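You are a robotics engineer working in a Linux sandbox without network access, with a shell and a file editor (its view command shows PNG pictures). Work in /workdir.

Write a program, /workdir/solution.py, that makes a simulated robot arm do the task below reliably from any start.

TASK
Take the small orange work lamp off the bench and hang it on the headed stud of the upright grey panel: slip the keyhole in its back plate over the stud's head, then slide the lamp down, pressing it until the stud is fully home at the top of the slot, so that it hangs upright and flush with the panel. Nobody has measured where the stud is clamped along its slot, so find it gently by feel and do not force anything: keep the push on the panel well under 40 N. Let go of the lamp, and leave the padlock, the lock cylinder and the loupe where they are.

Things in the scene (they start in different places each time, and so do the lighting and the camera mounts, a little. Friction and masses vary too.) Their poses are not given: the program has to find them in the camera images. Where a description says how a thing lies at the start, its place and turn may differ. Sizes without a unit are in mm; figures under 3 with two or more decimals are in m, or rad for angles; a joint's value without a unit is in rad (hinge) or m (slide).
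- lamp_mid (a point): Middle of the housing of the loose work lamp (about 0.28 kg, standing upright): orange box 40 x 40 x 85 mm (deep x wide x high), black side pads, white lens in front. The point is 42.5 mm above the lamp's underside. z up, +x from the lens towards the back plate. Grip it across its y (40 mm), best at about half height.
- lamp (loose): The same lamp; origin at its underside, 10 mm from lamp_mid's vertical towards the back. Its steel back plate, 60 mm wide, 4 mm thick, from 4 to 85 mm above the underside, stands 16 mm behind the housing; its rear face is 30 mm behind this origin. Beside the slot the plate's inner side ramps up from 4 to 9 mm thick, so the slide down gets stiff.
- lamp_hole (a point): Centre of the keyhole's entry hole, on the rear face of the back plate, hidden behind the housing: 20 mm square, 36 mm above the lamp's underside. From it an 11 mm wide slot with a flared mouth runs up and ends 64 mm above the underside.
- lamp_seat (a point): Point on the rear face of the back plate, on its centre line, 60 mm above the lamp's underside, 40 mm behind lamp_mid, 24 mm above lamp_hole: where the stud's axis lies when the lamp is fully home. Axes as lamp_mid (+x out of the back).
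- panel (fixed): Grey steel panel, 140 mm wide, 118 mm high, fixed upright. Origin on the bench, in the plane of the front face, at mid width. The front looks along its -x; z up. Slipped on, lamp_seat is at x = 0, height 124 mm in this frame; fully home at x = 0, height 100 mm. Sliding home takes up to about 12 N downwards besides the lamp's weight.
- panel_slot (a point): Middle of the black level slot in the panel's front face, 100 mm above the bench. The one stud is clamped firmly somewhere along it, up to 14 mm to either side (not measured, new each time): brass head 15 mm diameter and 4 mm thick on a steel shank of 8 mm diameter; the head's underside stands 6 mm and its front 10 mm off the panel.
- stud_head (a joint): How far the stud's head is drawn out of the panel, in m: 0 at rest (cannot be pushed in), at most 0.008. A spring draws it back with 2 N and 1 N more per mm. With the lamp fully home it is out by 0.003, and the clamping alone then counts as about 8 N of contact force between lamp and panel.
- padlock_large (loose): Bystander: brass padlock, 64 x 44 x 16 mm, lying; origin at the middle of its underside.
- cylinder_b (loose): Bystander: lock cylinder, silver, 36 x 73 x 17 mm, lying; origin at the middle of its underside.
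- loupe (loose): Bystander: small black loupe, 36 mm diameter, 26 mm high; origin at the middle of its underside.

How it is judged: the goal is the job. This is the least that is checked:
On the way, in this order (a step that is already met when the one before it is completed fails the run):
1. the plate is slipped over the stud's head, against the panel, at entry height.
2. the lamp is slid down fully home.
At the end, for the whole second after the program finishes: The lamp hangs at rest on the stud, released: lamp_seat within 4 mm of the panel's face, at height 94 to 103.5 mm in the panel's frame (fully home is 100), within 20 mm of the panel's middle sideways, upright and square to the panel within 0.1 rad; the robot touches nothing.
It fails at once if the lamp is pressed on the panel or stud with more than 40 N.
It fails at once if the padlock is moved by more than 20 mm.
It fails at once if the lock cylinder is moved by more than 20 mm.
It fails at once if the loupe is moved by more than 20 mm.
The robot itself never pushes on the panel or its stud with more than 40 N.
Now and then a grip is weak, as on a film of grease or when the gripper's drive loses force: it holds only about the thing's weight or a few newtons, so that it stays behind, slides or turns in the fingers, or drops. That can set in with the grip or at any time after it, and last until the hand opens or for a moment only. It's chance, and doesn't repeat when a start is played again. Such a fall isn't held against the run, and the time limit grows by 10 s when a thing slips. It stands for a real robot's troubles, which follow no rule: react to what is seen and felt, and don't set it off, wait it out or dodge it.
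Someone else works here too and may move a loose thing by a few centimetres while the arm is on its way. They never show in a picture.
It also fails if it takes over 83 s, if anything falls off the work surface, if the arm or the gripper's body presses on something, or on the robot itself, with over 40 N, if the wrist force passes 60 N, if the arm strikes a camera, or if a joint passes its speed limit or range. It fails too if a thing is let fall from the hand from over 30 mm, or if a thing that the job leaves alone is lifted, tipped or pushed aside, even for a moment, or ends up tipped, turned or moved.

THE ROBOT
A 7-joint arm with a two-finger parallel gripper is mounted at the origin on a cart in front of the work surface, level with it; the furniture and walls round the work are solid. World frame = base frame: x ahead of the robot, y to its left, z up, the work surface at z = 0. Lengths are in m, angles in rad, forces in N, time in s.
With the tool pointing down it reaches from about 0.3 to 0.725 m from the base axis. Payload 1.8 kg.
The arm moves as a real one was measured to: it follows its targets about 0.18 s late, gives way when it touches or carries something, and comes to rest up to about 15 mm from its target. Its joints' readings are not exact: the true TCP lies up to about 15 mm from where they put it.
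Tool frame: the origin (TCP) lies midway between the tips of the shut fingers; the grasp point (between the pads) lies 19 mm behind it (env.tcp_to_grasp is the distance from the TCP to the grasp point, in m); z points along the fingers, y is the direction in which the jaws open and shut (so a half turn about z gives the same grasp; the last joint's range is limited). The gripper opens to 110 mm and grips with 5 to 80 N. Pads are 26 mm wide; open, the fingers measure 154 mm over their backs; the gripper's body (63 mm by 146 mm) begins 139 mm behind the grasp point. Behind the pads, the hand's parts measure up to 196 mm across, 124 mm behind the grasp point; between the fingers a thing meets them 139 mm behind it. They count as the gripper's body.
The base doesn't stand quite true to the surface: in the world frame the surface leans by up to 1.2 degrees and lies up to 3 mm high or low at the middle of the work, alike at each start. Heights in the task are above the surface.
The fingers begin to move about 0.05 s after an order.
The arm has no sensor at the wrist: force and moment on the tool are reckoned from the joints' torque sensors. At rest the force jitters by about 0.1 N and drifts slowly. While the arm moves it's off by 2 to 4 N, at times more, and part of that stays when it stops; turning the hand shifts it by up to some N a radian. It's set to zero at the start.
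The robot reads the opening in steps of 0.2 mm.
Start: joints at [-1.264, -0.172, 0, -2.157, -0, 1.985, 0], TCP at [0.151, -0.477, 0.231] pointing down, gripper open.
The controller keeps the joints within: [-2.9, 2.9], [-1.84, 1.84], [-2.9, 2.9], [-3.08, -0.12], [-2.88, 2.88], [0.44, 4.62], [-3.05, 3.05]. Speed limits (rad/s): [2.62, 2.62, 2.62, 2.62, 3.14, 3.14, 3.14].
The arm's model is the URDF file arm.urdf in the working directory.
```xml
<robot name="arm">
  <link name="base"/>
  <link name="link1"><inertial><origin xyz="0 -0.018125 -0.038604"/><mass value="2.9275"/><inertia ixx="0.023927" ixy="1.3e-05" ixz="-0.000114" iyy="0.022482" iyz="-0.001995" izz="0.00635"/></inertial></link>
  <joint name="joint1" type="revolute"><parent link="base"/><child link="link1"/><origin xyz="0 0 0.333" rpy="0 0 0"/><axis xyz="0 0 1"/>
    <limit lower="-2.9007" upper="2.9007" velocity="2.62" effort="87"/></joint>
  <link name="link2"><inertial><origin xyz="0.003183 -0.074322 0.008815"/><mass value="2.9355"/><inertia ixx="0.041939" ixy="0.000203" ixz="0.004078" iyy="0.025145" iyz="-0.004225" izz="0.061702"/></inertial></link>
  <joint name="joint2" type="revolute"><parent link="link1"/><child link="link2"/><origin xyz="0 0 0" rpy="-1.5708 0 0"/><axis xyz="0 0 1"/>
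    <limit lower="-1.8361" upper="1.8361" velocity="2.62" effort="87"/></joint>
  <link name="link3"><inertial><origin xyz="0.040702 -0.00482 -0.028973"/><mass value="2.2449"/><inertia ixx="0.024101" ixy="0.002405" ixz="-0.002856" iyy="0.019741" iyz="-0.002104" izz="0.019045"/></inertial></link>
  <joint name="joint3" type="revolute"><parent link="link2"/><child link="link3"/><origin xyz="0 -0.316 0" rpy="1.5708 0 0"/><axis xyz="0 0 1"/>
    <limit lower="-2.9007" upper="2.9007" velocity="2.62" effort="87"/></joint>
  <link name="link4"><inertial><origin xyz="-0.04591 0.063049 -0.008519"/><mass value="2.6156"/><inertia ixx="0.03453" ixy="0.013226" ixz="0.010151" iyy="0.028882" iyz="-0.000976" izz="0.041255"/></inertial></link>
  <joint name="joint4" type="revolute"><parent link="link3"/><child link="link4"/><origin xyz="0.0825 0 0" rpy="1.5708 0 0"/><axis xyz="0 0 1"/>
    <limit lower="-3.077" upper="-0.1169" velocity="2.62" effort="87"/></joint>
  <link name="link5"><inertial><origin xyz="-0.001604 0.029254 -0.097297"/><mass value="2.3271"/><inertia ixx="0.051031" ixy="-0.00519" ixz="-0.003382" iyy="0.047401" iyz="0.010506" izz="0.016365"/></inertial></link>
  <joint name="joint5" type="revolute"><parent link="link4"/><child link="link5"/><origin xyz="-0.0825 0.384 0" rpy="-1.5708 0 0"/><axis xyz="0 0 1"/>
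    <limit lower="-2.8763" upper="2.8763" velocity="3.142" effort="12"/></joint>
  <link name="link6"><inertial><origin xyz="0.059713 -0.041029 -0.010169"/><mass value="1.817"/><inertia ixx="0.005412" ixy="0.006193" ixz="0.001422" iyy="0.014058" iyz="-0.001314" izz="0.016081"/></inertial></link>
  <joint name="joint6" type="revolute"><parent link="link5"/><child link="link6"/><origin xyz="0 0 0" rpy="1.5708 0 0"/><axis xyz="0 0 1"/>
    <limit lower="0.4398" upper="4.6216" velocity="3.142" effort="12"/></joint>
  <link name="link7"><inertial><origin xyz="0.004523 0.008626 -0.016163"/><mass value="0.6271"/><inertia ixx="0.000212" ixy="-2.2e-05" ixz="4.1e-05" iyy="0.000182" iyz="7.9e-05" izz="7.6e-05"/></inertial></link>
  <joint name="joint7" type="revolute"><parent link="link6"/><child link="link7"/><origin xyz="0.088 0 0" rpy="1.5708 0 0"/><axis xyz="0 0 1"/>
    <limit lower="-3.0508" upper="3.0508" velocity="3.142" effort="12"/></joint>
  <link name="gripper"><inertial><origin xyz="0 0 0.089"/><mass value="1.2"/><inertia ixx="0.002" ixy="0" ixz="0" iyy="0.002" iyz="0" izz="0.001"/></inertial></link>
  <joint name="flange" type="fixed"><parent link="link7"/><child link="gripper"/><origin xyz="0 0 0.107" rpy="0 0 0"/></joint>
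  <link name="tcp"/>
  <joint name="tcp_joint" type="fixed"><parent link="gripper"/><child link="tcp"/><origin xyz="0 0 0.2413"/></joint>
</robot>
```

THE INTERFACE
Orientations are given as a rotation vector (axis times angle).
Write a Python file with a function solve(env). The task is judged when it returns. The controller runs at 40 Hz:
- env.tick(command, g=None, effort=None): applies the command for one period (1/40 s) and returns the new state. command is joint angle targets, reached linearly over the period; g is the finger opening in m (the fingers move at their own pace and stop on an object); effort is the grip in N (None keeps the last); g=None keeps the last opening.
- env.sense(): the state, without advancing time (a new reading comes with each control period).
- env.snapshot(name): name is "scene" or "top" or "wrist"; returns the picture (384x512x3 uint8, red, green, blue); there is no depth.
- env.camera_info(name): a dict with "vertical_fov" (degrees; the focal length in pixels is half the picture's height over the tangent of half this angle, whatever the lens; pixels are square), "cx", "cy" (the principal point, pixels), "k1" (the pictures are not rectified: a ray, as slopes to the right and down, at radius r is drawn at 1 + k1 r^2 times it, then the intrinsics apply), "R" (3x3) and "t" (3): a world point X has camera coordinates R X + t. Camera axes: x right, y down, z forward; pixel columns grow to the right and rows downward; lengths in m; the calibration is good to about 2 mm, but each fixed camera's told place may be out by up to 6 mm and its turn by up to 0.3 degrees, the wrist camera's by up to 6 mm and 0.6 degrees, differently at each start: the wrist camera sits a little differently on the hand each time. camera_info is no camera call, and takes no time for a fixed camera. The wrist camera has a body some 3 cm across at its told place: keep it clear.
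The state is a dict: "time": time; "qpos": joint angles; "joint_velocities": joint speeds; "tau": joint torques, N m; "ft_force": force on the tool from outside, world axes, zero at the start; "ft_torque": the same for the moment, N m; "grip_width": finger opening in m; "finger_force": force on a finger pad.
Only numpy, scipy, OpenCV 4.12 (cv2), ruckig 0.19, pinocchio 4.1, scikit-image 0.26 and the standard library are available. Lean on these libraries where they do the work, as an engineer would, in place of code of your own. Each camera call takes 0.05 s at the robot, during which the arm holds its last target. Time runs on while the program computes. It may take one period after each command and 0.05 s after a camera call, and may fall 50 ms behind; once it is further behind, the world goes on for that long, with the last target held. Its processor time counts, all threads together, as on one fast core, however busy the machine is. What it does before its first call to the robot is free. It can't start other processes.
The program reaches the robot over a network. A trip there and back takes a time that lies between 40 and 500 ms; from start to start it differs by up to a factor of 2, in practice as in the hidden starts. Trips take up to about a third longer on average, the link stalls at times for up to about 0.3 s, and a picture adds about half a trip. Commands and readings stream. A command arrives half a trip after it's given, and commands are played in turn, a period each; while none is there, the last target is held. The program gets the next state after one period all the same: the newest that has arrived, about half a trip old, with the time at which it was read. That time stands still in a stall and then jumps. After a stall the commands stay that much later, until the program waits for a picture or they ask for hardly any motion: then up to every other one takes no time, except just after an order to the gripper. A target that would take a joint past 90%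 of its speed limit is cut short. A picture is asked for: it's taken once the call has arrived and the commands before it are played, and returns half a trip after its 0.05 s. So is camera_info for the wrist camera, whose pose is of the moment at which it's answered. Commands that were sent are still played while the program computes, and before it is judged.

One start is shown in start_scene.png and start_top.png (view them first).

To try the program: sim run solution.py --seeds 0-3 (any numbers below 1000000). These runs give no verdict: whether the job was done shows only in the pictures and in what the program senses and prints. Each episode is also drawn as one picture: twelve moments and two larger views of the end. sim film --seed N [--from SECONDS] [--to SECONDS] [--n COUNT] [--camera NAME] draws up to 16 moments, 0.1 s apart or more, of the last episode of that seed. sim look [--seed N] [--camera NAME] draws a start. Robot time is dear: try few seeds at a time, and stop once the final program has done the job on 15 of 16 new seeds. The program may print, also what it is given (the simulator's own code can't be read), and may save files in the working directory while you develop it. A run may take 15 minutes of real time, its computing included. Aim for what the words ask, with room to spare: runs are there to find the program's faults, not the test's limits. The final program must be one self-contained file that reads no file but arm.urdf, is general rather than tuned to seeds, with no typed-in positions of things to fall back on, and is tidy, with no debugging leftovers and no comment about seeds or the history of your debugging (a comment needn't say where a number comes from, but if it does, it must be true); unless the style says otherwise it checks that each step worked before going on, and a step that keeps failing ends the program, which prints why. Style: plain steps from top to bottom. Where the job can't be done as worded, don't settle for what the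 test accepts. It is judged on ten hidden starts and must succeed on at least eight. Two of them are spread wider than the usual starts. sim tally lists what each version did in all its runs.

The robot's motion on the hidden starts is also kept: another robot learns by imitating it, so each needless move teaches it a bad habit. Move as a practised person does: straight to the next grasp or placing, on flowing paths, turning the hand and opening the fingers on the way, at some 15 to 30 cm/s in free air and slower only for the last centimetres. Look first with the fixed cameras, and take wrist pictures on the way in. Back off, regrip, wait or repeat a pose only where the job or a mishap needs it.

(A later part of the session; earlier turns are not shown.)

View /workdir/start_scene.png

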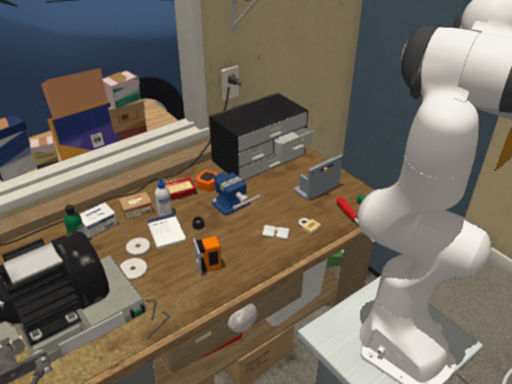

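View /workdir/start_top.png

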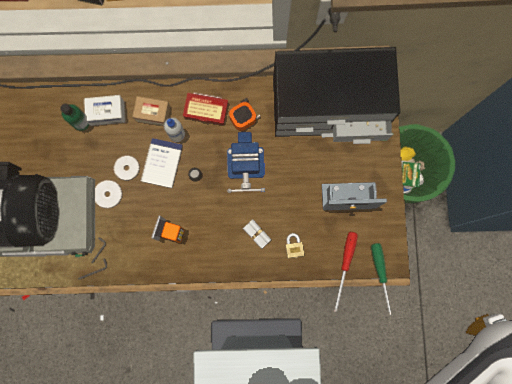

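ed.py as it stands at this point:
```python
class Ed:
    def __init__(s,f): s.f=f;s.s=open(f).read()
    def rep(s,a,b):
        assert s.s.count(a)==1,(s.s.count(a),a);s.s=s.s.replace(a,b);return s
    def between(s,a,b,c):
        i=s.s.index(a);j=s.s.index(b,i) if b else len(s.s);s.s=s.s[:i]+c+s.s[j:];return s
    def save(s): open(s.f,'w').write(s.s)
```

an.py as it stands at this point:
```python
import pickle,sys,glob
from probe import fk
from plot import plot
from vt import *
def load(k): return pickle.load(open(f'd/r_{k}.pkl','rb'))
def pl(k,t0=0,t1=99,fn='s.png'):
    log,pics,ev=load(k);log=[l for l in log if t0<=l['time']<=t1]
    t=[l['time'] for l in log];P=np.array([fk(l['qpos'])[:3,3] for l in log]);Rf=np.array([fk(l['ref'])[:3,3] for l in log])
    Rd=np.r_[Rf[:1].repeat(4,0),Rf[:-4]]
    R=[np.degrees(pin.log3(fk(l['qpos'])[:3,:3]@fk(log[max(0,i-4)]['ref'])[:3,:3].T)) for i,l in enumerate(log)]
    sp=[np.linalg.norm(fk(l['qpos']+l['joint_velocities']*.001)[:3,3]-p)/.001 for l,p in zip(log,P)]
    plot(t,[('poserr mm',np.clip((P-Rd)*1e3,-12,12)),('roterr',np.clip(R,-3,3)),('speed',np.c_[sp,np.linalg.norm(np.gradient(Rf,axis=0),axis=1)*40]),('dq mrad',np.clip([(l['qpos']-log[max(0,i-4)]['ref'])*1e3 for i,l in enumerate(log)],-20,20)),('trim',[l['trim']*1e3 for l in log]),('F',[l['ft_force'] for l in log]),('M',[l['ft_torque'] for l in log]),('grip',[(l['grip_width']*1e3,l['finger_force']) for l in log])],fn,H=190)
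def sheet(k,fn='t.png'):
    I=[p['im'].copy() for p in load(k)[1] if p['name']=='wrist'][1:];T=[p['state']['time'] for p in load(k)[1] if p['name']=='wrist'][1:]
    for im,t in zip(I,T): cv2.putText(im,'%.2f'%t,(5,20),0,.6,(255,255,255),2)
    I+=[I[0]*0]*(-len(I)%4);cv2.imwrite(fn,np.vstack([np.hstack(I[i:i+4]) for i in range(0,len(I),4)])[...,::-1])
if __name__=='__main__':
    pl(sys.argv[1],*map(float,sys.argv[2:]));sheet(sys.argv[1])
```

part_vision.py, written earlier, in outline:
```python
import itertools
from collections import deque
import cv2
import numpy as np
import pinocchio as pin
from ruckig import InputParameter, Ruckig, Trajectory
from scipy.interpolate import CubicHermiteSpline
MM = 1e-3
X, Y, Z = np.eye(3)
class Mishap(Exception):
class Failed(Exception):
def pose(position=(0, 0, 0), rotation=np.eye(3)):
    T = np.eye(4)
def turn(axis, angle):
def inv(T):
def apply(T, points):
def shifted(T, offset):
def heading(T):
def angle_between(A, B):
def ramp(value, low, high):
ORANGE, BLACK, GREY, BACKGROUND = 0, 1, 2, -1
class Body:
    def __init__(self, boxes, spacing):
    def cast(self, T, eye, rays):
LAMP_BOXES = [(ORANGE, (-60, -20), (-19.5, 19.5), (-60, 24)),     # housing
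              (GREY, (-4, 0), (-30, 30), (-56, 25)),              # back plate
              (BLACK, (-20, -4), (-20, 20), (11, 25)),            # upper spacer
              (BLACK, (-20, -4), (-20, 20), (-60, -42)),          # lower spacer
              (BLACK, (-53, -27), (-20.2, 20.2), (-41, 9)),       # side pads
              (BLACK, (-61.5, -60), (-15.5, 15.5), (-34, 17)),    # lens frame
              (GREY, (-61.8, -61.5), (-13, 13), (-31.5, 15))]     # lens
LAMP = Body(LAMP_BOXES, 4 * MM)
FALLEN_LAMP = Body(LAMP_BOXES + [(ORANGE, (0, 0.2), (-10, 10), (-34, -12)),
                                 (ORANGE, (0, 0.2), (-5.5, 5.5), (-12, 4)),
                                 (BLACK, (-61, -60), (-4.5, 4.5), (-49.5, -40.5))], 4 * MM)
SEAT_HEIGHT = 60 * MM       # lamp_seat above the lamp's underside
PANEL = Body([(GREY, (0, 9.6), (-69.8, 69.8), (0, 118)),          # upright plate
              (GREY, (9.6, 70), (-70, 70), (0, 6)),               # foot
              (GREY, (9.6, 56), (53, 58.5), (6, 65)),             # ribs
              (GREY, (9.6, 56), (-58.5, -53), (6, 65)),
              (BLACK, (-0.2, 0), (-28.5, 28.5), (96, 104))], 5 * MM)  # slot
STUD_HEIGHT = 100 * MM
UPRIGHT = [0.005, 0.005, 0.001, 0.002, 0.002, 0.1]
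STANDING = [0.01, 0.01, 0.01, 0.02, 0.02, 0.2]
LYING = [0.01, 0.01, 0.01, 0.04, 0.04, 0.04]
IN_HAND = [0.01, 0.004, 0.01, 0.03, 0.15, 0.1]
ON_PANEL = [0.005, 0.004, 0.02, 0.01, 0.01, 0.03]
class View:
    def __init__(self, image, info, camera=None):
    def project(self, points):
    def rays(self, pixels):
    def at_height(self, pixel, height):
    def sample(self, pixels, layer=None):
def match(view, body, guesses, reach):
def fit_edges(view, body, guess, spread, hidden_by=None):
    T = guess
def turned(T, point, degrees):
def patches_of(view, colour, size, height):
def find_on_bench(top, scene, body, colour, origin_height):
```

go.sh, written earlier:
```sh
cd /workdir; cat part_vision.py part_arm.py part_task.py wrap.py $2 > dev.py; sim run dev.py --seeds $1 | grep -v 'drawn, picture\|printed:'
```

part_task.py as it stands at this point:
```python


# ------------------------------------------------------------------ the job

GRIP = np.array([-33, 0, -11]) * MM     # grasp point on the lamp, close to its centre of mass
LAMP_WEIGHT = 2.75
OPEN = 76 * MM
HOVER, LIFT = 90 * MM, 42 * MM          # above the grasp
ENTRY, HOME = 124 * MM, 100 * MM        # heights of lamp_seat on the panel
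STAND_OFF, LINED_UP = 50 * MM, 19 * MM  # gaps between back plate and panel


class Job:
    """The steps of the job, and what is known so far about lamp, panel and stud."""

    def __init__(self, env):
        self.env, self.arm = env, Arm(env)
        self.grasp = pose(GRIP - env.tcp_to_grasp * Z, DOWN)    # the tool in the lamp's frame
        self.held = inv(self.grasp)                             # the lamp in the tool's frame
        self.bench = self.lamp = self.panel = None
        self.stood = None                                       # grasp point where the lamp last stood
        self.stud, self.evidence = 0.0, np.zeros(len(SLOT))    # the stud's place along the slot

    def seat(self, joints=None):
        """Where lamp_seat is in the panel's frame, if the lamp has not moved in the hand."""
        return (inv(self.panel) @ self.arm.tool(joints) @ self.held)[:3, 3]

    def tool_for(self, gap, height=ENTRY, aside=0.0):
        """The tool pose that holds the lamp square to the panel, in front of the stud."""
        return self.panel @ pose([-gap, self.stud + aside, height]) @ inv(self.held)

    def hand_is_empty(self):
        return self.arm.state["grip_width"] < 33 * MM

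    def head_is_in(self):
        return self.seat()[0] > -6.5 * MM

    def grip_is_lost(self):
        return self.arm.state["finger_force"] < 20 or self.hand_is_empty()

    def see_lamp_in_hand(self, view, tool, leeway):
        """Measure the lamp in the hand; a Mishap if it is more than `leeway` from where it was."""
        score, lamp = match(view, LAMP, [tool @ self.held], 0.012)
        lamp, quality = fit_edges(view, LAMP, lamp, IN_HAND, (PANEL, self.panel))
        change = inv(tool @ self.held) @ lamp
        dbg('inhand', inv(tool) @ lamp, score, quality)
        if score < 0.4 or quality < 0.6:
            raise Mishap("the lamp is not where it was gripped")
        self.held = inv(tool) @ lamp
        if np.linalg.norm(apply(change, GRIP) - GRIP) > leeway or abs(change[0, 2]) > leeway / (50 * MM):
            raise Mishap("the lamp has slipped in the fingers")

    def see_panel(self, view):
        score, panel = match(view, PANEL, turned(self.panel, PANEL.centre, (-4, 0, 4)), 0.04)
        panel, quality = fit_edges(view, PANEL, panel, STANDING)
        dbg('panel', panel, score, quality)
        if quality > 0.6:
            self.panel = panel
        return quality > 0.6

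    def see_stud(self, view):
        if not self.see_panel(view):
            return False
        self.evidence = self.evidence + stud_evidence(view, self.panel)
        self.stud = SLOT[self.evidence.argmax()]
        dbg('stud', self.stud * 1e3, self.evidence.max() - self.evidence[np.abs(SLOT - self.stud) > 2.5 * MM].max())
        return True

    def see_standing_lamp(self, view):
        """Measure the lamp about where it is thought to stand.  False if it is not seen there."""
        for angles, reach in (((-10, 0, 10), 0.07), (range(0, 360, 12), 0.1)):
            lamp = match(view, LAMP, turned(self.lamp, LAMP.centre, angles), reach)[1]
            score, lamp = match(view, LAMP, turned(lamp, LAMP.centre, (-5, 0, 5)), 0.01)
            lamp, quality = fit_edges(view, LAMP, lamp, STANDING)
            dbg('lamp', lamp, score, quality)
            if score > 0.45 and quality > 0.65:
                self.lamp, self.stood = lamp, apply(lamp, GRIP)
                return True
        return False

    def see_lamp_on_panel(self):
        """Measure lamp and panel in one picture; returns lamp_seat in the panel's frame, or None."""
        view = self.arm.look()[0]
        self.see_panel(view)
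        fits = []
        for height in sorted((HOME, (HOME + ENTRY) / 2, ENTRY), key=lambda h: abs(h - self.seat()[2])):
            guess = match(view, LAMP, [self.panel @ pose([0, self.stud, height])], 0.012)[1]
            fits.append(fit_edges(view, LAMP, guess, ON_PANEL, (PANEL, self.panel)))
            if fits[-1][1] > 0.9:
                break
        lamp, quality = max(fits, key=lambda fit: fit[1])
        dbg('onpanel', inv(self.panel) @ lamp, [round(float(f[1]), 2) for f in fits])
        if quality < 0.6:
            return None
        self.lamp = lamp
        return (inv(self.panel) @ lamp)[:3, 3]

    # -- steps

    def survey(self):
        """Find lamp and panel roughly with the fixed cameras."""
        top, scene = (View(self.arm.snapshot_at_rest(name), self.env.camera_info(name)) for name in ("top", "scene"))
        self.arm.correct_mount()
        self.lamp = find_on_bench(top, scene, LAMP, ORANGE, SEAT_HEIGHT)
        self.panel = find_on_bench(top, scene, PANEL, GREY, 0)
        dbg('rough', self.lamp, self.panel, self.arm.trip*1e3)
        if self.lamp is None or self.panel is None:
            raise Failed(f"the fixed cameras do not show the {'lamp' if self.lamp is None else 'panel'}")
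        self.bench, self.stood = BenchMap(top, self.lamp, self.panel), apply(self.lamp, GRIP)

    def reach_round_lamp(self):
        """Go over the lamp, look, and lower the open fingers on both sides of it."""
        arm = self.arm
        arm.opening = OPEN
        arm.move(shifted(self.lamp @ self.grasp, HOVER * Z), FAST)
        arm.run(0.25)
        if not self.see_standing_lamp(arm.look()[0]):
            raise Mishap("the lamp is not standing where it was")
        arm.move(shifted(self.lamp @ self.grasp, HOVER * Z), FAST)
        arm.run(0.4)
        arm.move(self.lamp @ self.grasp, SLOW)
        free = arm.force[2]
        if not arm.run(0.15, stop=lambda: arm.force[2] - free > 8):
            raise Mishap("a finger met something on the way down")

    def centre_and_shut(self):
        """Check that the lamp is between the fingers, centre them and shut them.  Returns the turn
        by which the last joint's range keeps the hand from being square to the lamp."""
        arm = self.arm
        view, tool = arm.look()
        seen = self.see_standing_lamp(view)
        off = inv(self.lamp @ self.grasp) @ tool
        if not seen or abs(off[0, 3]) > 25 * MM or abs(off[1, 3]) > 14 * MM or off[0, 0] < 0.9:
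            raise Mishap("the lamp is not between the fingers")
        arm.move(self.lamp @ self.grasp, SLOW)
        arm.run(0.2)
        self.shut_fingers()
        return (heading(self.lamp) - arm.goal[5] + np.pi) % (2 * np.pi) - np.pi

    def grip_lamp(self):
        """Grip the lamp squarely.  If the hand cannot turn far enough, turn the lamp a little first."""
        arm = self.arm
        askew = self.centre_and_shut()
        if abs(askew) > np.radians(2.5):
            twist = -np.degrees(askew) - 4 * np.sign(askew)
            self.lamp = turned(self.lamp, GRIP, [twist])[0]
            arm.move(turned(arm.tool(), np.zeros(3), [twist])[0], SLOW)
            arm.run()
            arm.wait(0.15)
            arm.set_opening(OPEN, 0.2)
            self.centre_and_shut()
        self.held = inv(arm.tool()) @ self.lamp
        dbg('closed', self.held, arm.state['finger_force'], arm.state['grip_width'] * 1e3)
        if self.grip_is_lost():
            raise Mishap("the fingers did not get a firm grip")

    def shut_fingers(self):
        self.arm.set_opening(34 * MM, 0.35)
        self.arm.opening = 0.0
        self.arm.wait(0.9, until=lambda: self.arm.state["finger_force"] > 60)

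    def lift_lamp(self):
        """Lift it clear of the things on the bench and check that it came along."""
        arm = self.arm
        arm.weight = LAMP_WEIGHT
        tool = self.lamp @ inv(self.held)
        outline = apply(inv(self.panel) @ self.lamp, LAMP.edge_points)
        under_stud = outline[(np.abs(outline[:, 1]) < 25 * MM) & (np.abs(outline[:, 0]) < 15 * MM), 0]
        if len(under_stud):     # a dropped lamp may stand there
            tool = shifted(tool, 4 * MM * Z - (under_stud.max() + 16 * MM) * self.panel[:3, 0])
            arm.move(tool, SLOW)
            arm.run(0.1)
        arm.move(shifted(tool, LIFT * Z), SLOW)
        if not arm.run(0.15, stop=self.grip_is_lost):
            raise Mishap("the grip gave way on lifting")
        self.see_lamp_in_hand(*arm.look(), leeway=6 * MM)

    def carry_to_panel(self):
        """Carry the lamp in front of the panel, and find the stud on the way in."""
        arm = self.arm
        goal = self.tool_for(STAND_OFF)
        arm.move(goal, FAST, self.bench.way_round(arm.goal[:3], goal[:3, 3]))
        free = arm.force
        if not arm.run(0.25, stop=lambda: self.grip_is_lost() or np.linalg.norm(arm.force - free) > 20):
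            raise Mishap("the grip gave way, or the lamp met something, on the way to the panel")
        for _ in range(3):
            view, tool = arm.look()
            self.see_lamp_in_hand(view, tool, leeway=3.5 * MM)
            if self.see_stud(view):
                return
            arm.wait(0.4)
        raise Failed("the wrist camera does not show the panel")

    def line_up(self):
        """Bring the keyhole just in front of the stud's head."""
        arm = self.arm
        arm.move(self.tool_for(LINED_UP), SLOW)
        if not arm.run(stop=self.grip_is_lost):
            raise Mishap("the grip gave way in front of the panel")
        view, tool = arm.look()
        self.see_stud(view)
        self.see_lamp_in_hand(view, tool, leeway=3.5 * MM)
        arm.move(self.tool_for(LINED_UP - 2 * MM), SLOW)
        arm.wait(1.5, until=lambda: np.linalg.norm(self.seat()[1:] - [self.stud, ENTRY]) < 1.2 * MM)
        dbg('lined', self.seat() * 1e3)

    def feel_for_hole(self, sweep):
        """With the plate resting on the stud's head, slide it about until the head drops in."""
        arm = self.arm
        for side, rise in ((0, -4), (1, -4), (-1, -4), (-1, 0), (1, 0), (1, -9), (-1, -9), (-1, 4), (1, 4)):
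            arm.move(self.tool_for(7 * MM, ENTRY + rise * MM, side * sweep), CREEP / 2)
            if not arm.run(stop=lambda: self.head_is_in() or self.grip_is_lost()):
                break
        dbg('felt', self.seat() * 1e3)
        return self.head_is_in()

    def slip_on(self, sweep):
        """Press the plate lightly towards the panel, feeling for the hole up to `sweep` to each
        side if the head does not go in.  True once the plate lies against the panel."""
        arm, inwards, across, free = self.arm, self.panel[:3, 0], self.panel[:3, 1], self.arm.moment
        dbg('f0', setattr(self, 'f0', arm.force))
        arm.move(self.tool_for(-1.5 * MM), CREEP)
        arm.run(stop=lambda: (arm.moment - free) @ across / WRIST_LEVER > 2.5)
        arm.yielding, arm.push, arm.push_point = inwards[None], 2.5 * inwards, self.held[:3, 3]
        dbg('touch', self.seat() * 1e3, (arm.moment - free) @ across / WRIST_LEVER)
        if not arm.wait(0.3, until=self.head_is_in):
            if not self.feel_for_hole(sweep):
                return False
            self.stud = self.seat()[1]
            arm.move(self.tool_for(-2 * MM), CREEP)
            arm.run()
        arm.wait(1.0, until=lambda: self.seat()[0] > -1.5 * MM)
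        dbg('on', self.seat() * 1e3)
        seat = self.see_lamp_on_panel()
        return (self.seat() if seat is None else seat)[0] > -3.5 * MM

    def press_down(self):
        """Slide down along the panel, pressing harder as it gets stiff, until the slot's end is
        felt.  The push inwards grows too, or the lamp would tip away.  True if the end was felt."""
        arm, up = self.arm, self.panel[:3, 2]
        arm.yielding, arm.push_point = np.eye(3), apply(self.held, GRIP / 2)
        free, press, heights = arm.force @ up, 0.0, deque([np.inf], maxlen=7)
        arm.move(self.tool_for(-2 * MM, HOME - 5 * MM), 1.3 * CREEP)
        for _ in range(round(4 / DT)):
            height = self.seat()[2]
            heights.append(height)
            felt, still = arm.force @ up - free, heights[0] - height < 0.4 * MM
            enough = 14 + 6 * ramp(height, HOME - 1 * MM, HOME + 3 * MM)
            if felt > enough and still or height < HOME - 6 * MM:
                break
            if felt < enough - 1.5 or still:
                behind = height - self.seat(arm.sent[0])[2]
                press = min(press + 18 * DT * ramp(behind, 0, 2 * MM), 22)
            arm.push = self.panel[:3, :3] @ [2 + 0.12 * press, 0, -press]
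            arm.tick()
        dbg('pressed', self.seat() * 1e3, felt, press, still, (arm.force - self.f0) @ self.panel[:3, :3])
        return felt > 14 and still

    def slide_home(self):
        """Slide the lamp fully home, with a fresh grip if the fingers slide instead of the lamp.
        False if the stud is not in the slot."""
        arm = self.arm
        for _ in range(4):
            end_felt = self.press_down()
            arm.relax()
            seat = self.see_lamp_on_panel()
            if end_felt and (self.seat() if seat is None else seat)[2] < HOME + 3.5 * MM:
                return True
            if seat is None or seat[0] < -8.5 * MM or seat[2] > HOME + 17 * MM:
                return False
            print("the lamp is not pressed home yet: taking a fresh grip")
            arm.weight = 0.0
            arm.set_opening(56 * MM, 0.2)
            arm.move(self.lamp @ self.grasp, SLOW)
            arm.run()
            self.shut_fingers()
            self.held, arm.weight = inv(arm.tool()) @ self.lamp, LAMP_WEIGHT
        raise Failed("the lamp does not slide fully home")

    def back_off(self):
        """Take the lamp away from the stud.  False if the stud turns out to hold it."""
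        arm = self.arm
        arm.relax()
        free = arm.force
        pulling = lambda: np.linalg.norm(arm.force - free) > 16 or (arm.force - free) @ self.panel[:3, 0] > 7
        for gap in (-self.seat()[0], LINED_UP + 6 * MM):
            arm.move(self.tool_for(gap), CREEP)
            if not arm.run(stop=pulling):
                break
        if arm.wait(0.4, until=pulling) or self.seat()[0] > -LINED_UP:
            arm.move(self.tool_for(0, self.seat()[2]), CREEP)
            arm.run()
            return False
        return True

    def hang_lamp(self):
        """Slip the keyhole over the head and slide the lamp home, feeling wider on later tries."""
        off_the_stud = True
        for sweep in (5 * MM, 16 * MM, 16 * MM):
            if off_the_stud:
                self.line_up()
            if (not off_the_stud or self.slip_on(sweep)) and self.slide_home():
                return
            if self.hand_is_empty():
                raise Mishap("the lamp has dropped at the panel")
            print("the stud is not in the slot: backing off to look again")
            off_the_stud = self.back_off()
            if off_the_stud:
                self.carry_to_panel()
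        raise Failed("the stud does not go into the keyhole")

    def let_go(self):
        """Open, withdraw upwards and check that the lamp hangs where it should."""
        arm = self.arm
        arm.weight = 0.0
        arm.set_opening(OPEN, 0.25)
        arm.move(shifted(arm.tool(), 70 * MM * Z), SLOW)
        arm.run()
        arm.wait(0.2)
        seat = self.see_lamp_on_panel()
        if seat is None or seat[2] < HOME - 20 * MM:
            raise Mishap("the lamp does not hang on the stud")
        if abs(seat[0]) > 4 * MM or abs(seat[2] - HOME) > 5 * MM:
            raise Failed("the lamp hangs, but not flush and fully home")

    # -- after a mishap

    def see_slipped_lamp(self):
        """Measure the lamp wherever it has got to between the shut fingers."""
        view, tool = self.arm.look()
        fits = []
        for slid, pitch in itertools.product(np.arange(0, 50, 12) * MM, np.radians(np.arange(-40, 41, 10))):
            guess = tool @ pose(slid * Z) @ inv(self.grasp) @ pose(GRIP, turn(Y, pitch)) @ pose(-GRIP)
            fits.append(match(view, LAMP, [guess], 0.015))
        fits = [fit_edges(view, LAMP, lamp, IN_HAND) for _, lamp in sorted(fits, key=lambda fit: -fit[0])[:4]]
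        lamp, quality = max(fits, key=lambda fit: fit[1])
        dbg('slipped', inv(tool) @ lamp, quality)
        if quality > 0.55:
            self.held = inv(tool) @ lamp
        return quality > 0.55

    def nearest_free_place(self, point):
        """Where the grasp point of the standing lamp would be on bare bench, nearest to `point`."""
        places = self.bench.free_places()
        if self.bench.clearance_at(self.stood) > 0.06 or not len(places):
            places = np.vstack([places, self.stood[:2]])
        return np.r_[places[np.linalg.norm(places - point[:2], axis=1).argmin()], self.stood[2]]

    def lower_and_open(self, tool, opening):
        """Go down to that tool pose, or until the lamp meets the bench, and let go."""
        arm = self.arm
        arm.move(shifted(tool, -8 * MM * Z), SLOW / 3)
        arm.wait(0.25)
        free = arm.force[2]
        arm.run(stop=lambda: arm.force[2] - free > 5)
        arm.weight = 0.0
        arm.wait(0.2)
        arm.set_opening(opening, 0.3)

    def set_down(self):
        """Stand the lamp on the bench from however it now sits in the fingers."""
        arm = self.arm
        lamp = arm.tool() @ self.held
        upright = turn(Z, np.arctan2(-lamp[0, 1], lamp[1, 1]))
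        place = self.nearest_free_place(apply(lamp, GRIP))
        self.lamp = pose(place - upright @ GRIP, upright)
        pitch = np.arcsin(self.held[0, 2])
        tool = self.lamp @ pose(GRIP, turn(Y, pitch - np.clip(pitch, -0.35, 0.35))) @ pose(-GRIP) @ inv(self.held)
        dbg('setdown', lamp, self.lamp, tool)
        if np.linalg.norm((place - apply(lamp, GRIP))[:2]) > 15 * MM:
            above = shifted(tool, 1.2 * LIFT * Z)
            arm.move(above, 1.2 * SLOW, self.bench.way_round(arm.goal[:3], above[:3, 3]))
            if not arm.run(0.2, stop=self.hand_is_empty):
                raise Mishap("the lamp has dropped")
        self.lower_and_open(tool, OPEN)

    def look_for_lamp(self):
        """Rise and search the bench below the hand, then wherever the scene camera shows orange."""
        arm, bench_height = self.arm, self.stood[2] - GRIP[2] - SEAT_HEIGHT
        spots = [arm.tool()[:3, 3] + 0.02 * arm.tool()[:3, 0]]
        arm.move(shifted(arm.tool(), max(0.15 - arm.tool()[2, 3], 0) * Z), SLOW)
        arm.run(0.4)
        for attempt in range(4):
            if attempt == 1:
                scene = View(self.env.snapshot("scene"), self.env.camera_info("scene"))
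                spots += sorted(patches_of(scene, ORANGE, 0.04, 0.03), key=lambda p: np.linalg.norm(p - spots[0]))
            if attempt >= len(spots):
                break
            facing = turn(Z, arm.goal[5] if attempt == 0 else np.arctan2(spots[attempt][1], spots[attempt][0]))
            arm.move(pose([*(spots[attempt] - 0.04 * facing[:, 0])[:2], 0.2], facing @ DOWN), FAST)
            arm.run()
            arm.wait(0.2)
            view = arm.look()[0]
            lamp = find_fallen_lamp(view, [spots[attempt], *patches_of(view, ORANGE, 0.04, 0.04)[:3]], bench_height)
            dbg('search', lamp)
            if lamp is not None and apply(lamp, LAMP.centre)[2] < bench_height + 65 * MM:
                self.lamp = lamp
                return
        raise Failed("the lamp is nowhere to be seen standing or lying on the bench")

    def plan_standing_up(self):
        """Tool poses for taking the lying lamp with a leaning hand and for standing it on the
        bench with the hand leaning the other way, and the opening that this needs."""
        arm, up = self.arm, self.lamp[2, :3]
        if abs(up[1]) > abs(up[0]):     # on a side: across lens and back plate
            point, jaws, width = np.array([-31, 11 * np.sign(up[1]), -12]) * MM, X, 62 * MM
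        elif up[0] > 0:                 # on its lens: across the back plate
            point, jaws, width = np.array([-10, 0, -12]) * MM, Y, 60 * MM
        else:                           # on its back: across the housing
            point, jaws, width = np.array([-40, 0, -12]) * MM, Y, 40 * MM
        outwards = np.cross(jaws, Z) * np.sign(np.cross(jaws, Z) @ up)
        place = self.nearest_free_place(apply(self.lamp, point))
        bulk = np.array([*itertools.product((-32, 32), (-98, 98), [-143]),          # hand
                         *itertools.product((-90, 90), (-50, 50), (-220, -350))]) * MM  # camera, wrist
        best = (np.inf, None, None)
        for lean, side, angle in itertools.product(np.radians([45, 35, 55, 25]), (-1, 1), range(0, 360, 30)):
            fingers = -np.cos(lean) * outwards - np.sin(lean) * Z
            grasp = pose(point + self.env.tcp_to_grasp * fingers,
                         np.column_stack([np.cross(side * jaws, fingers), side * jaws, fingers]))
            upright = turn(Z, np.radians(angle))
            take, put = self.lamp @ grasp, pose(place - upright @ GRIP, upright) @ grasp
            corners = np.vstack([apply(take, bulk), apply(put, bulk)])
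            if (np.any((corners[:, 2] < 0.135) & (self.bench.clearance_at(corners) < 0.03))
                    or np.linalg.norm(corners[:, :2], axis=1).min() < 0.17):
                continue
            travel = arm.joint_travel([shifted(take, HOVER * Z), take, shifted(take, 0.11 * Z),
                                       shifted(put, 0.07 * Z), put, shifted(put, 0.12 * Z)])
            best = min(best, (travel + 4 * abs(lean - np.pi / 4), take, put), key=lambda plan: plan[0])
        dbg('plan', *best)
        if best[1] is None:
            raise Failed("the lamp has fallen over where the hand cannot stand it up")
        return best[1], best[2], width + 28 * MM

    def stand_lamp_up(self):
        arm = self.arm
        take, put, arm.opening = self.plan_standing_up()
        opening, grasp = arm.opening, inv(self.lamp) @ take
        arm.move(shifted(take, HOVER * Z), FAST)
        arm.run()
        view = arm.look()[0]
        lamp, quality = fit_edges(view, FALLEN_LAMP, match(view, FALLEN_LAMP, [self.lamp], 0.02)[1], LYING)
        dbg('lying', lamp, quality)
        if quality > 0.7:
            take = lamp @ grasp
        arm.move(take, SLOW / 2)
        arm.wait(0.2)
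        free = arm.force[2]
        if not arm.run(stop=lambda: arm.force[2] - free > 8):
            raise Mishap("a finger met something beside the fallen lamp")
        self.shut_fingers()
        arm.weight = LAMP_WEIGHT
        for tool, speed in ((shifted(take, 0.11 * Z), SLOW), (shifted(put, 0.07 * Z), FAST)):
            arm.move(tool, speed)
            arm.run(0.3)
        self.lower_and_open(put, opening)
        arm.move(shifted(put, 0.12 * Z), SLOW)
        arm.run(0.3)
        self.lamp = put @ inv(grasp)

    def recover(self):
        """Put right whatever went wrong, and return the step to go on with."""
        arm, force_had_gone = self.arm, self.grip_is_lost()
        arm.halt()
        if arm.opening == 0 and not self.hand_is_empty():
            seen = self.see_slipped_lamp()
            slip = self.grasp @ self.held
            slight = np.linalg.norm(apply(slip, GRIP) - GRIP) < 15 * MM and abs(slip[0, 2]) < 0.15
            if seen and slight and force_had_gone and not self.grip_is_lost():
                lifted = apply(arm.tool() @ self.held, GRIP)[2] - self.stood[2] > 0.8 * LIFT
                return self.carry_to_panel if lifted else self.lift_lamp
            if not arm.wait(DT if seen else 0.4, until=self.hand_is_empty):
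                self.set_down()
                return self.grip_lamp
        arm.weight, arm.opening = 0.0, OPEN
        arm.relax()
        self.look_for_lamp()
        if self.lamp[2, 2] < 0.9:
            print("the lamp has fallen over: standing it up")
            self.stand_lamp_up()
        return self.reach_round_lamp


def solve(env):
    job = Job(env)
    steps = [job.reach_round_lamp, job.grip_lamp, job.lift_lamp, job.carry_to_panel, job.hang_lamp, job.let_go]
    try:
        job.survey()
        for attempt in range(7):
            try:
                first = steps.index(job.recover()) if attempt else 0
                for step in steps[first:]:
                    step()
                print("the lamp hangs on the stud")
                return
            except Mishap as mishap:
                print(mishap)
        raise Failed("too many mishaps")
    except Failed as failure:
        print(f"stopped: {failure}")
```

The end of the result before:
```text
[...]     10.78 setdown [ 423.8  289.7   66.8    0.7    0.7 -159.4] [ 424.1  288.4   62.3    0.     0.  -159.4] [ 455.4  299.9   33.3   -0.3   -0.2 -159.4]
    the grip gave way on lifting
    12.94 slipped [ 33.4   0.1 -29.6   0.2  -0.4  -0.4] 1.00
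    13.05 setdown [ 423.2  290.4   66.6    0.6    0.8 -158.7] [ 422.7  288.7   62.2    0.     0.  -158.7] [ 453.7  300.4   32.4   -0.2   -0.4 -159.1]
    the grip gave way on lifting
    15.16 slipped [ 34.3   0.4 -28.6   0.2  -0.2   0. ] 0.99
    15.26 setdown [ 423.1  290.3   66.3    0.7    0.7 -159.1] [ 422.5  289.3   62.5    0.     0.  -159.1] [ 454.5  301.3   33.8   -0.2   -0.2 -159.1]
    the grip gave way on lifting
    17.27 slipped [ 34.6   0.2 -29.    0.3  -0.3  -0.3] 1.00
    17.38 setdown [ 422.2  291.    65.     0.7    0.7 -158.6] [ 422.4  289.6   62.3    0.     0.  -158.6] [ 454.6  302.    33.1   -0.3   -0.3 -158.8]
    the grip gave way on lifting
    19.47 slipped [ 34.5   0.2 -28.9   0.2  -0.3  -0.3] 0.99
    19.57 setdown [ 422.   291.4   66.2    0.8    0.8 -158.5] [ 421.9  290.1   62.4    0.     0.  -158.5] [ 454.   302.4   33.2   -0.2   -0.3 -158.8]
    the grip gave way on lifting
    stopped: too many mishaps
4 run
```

```bash
cd /workdir; export OMP_NUM_THREADS=1 OPENBLAS_NUM_THREADS=1; python3 - <<'E'
from ed import Ed
e=Ed('part_task.py')
e.rep('''tool, leeway):
        """Measure the lamp in the hand; a Mishap if it is more than `leeway` from where it was."""''','''tool, slide, tilt):
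        """Measure the lamp in the hand; a Mishap if it has slid or tilted by more than allowed."""''')
e.rep("> leeway or abs(change[0, 2]) > leeway / (50 * MM):","> slide or abs(change[0, 2]) > tilt:")
e.rep("(*arm.look(), leeway=6 * MM)","(*arm.look(), slide=5.5 * MM, tilt=0.04)")
e.rep("leeway=3.5 * MM)\n            if self.see_stud","slide=14 * MM, tilt=0.15)\n            if self.see_stud")
e.rep("leeway=3.5 * MM)\n        arm.move","slide=5 * MM, tilt=0.06)\n        arm.move")
e.save()
E
cat > inj_drop.py <<'E'

_carry=Job.carry_to_panel
def carry(self):
    if not hasattr(self,'did'):
        self.did=1;n=[0];t=self.env.tick;k=int(abs(self.lamp[0,3])*1e6)%65+15
        def tick(q,g=None,e=None):
            n[0]+=1
            return t(q,0.044 if k<=n[0]<k+7 else g,e)
        self.env.tick=tick;lk=self.arm.look
        def look():
            if k<=n[0]<k+7: self.arm.wait(.3)
            return lk()
        self.arm.look=look
    _carry(self)
Job.carry_to_panel=carry
E
F='inhand\|panel \[.*0\.[0-9][0-9]$\|closed\|rough\| f0 \|lined\| on \[\|stud -\?[0-9]\|cand\|touch\|pressed \['
bash go.sh 16,30,31,32,33,34 inj_drop.py | grep -v "$F"
cat > lt.py <<'E'
from an import *
import part_vision as pv,os
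pv.dbg=lambda *a:0
rng=np.random.default_rng(0)
def alter(im,g,gam): return np.clip(255*(im/255.*g)**gam+rng.normal(0,1.5,im.shape),0,255).astype(np.uint8)
ALT=[(np.array([.6,.6,.6]),1),(np.array([1.35,1.35,1.35]),1),(np.array([1.1,1,.85]),1),(np.array([.88,1,1.15]),1),(np.array([1,1,1.]),1.3),(np.array([1,1,1.]),.75)]
for g,gam in ALT:
    bad=[0,0,0,0];n=0;err=[];sc=[]
    for f in sorted(glob.glob('d/r_*'))[:22]:
        log,pics,ev=load(f[4:9]);R=[e[1] for e in ev if e[1][0]=='rough'][0];n+=1
        if f[4:9]=='91661':continue
        top,scene=(View(alter(p['im'],g,gam),p['info']) for p in pics[:2])
        for j,(b,c,h) in enumerate(((LAMP,ORANGE,.06),(PANEL,GREY,0))):
            T=find_on_bench(top,scene,b,c,h);bad[j]+=T is None or np.linalg.norm((T-R[1+j])[:3,3])>.012
        W=[p for p in pics if 'camera' in p];L=[e[1][1] for e in ev if e[1][0]=='lamp'][0]
        v=View(alter(W[0]['im'],g,gam),W[0]['info'],W[0]['camera'])
        l=match(v,LAMP,turned(R[1],LAMP.centre,(-10,0,10)),.07)[1];s,l=match(v,LAMP,turned(l,LAMP.centre,(-5,0,5)),.01);l,q=fit_edges(v,LAMP,l,STANDING);bad[2]+=not(s>.45 and q>.65);sc.append((s,q))
        tl=[e for e in ev if e[1][0]=='panel'][1];p=[w for w in W if abs(w['state']['time']-tl[0])<1e-6][0]
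        v=View(alter(p['im'],g,gam),p['info'],p['camera']);s,P=match(v,PANEL,turned(R[2],PANEL.centre,(-4,0,4)),.04);P,q=fit_edges(v,PANEL,P,STANDING);bad[3]+=q<.6;err.append(np.abs(apply(inv(tl[1][1])@P,np.array([0,0,.1]))-[0,0,.1])*1e3)
    print(g,gam,n,bad,np.max(err,0),np.min(sc,0)*100)
E
python3 lt.py
```

```text
seed 16: ran (24.74 s, 1.23 s of it while the program computed)
  peaks (forces smoothed over 0.04 s; joint_speed as a share of its limit): {'wrist_N': 12.23, 'joint_speed': 0.37}; upsets: ['lamp was moved 20 mm at 3.6 s']
    key 78373
    4.45 lamp [457.1 304.1  60.2  -0.   -0.  -44.4] 0.70 0.81
    5.84 lamp [456.  303.2  60.8  -0.   -0.3 -44.3] 0.94 1.00
    the grip gave way, or the lamp met something, on the way to the panel
    9.72 slipped [  9.1 -18.2  16.1  -0.9   5.5   2.5] 0.29
    11.70 search [ 483.5 -101.5   59.    -1.4   -0.2  -14.7]
    13.75 lamp [484.8 -99.9  63.   -0.9  -0.1 -14.1] 0.86 0.99
    14.83 lamp [484.7 -99.   63.6  -0.9  -0.2 -14.1] 0.91 0.99
    19.49 onpanel [ -0.4   3.5 123.2   0.    0.   -0. ] [0.98]
    21.80 onpanel [-0.7  3.4 98.6 -0.  -0.2 -0. ] [0.86, 0.86, 0.47]
    23.35 onpanel [-0.2  3.4 99.4  0.  -0.2 -0.1] [0.64, 0.97]
    the lamp hangs on the stud
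seed 30: ran (19.92 s, 0.34 s of it while the program computed)
  peaks (forces smoothed over 0.04 s; joint_speed as a share of its limit): {'wrist_N': 15.41, 'joint_speed': 0.43}
    key 10292
    3.68 lamp [478.7  80.4  61.1   0.   -0.9 -51.7] 0.81 0.75
    4.93 lamp [475.7  78.2  60.8   0.2  -0.9 -51.5] 0.96 1.00
    the grip gave way, or the lamp met something, on the way to the panel
    7.31 slipped [27.5 -0.3 18.4  2.3 -2.6  0.2] 0.93
    7.42 setdown [470.3  34.5  61.3   2.5   1.5 -44.6] [473.5  36.8  60.3   0.    0.  -44.7] [453.6  57.   77.4  -2.3  -2.6 -44.4]
    8.57 lamp [476.   39.4  61.5  -0.   -0.9 -44.2] 0.94 0.99
    14.67 onpanel [ -0.6   7.7 122.5  -0.    0.1   0. ] [0.9, 0.9, 0.31]
    16.77 onpanel [-0.6  8.8 98.6  0.  -0.2  0.1] [0.92]
    18.60 onpanel [ -0.1   9.  100.3   0.   -0.3   0.2] [0.99]
    the lamp hangs on the stud
seed 31: ran (23.59 s, 1.07 s of it while the program computed)
  peaks (forces smoothed over 0.04 s; joint_speed as a share of its limit): {'wrist_N': 16.48, 'joint_speed': 0.32}; upsets: ['lamp was moved 18 mm at 2.8 s']
    key 10452
    3.62 lamp [472.2  96.8  63.9  -0.5   0.9  80. ] 0.86 0.96
    4.83 lamp [470.6  97.1  63.3  -0.7   0.6  79.9] 0.95 0.97
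    the grip gave way in front of the panel
    8.32 slipped [42.7 -0.  32.8 -1.1 -0.6 -8.3] 0.86
    10.68 search [ 552.3 -174.7   62.7   -0.9    1.5    7.9]
    12.43 lamp [ 552.2 -173.1   64.8   -1.5    0.1    8.2] 0.86 0.99
    13.77 lamp [ 551.9 -171.3   65.5   -1.5    0.1    8. ] 0.90 0.97
    18.23 onpanel [ -0.5   4.3 122.8   0.1   0.1   0.1] [0.95]
    20.43 onpanel [-0.5  5.  98.8  0.  -0.3 -0. ] [0.94]
    22.22 onpanel [-0.2  5.  99.6  0.  -0.2 -0.3] [0.53, 0.99]
    the lamp hangs on the stud
seed 32: ran (23.21 s, 0.41 s of it while the program computed)
  peaks (forces smoothed over 0.04 s; joint_speed as a share of its limit): {'wrist_N': 15.2, 'joint_speed': 0.35}
    key 36068
    4.13 lamp [446.3 222.8  60.4   0.5  -0.3 -33.1] 0.90 0.84
    5.33 lamp [444.1 220.3  60.9   0.2  -0.3 -33.3] 0.94 1.00
    the grip gave way, or the lamp met something, on the way to the panel
    8.78 slipped [29.5 -0.5 25.7  2.2 -3.2  0.1] 0.87
    8.90 setdown [459.7 -12.7  61.9   2.3   2.5 -19.7] [476.   -6.2  60.7   0.    0.  -19.8] [447.1   4.6  84.7  -2.2  -3.2 -19.7]
    11.65 lamp [479.6  -5.3  62.3  -0.2  -0.3 -19.8] 0.87 0.99
    17.74 onpanel [ -0.6   6.7 122.9  -0.   -0.1   0. ] [0.92]
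    19.95 onpanel [-0.6  5.8 98.9  0.  -0.2  0.1] [0.93]
    21.82 onpanel [ -0.1   6.  100.4   0.   -0.2   0. ] [0.99]
    the lamp hangs on the stud
seed 33: ran (39.57 s, 1.25 s of it while the program computed)
  peaks (forces smoothed over 0.04 s; joint_speed as a share of its limit): {'wrist_N': 15.67, 'joint_speed': 0.55}; upsets: ['lamp was moved 18 mm at 3.1 s']
    key 14203
    3.73 lamp [420.  209.1  63.5   0.4   0.3  92.3] 0.79 0.87
    5.08 lamp [419.1 207.7  62.6   0.1   0.2  92.1] 0.90 0.98
    the grip gave way on lifting
    5.97 slipped [ 33.    0.5 -29.6   0.3  -0.5   0.4] 1.00
    6.08 setdown [421.1 208.   71.2   0.2   0.5  91.7] [419.3 207.7  62.7   0.   -0.   91.7] [420.2 175.   32.9  -0.3  -0.5  92.2]
    7.37 lamp [420.7 207.5  64.1   0.1   0.2  91.6] 0.94 0.99
    the grip gave way, or the lamp met something, on the way to the panel
    10.43 slipped [35.8 13.7 30.3  0.5 -8.  -2.3] 0.51
    12.43 search [466.7 -86.2  47.9  88.4  -3.8  -2.1]
    the lamp has fallen over: standing it up
    12.43 plan 6.82 [437.  -62.3  40.7   4.6  33.3 -89.6] [462.  -19.5  41.3   0.  -55.  -90. ]
    16.67 lying [460.5 -89.   38.   83.8   1.8  -2.7] 0.87
    27.62 lamp [494.1 -16.7  65.   -0.2  -0.1  -0.8] 0.87 0.96
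    28.71 lamp [493.5 -16.8  63.9  -0.4  -0.4  -1. ] 0.93 0.97
    34.49 onpanel [ -0.3   4.  121.7   0.   -0.1   0.1] [0.86, 0.86, 0.36]
    36.59 onpanel [-0.4  4.1 98.9 -0.  -0.3 -0. ] [0.85, 0.39, 0.41]
    38.17 onpanel [ -0.1   4.4 100.3   0.   -0.3   0.1] [0.98]
    the lamp hangs on the stud
seed 34: ran (21.64 s, 0.34 s of it while the program computed)
  peaks (forces smoothed over 0.04 s; joint_speed as a share of its limit): {'wrist_N': 16.43, 'joint_speed': 0.39}
    key 04845
    4.14 lamp [405.8 289.2  61.4  -0.6  -0.3 -25.3] 0.84 0.91
    5.36 lamp [405.  288.8  60.8  -0.4  -0.3 -25.3] 0.81 0.97
    the grip gave way, or the lamp met something, on the way to the panel
    8.32 slipped [36.1 -2.1  9.2  4.3 -1.9 -1.7] 0.91
    8.43 setdown [445.   49.1  78.5   4.    1.1  -8.3] [492.6  40.2  60.6   0.    0.   -8.4] [456.5  45.1  68.6  -4.2  -2.1 -10. ]
    11.04 lamp [494.1  41.7  62.6  -0.7  -0.2  -8.4] 0.84 0.99
    16.93 onpanel [ -0.3   1.8 121.5   0.1   0.2   0. ] [0.93]
    18.80 onpanel [-0.7  1.2 98.5  0.  -0.3  0. ] [0.98]
    20.32 onpanel [ -0.1   1.1 100.1   0.   -0.3   0.3] [0.96]
    the lamp hangs on the stud
6 run
Traceback (most recent call last):
  File "/workdir/lt.py", line 18, in <module>
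    tl=[e for e in ev if e[1][0]=='panel'][1];p=[w for w in W if abs(w['state']['time']-tl[0])<1e-6][0]
       ~~~~~~~~~~~~~~~~~~~~~~~~~~~~~~~~~~~^^^
IndexError: list index out of range
```

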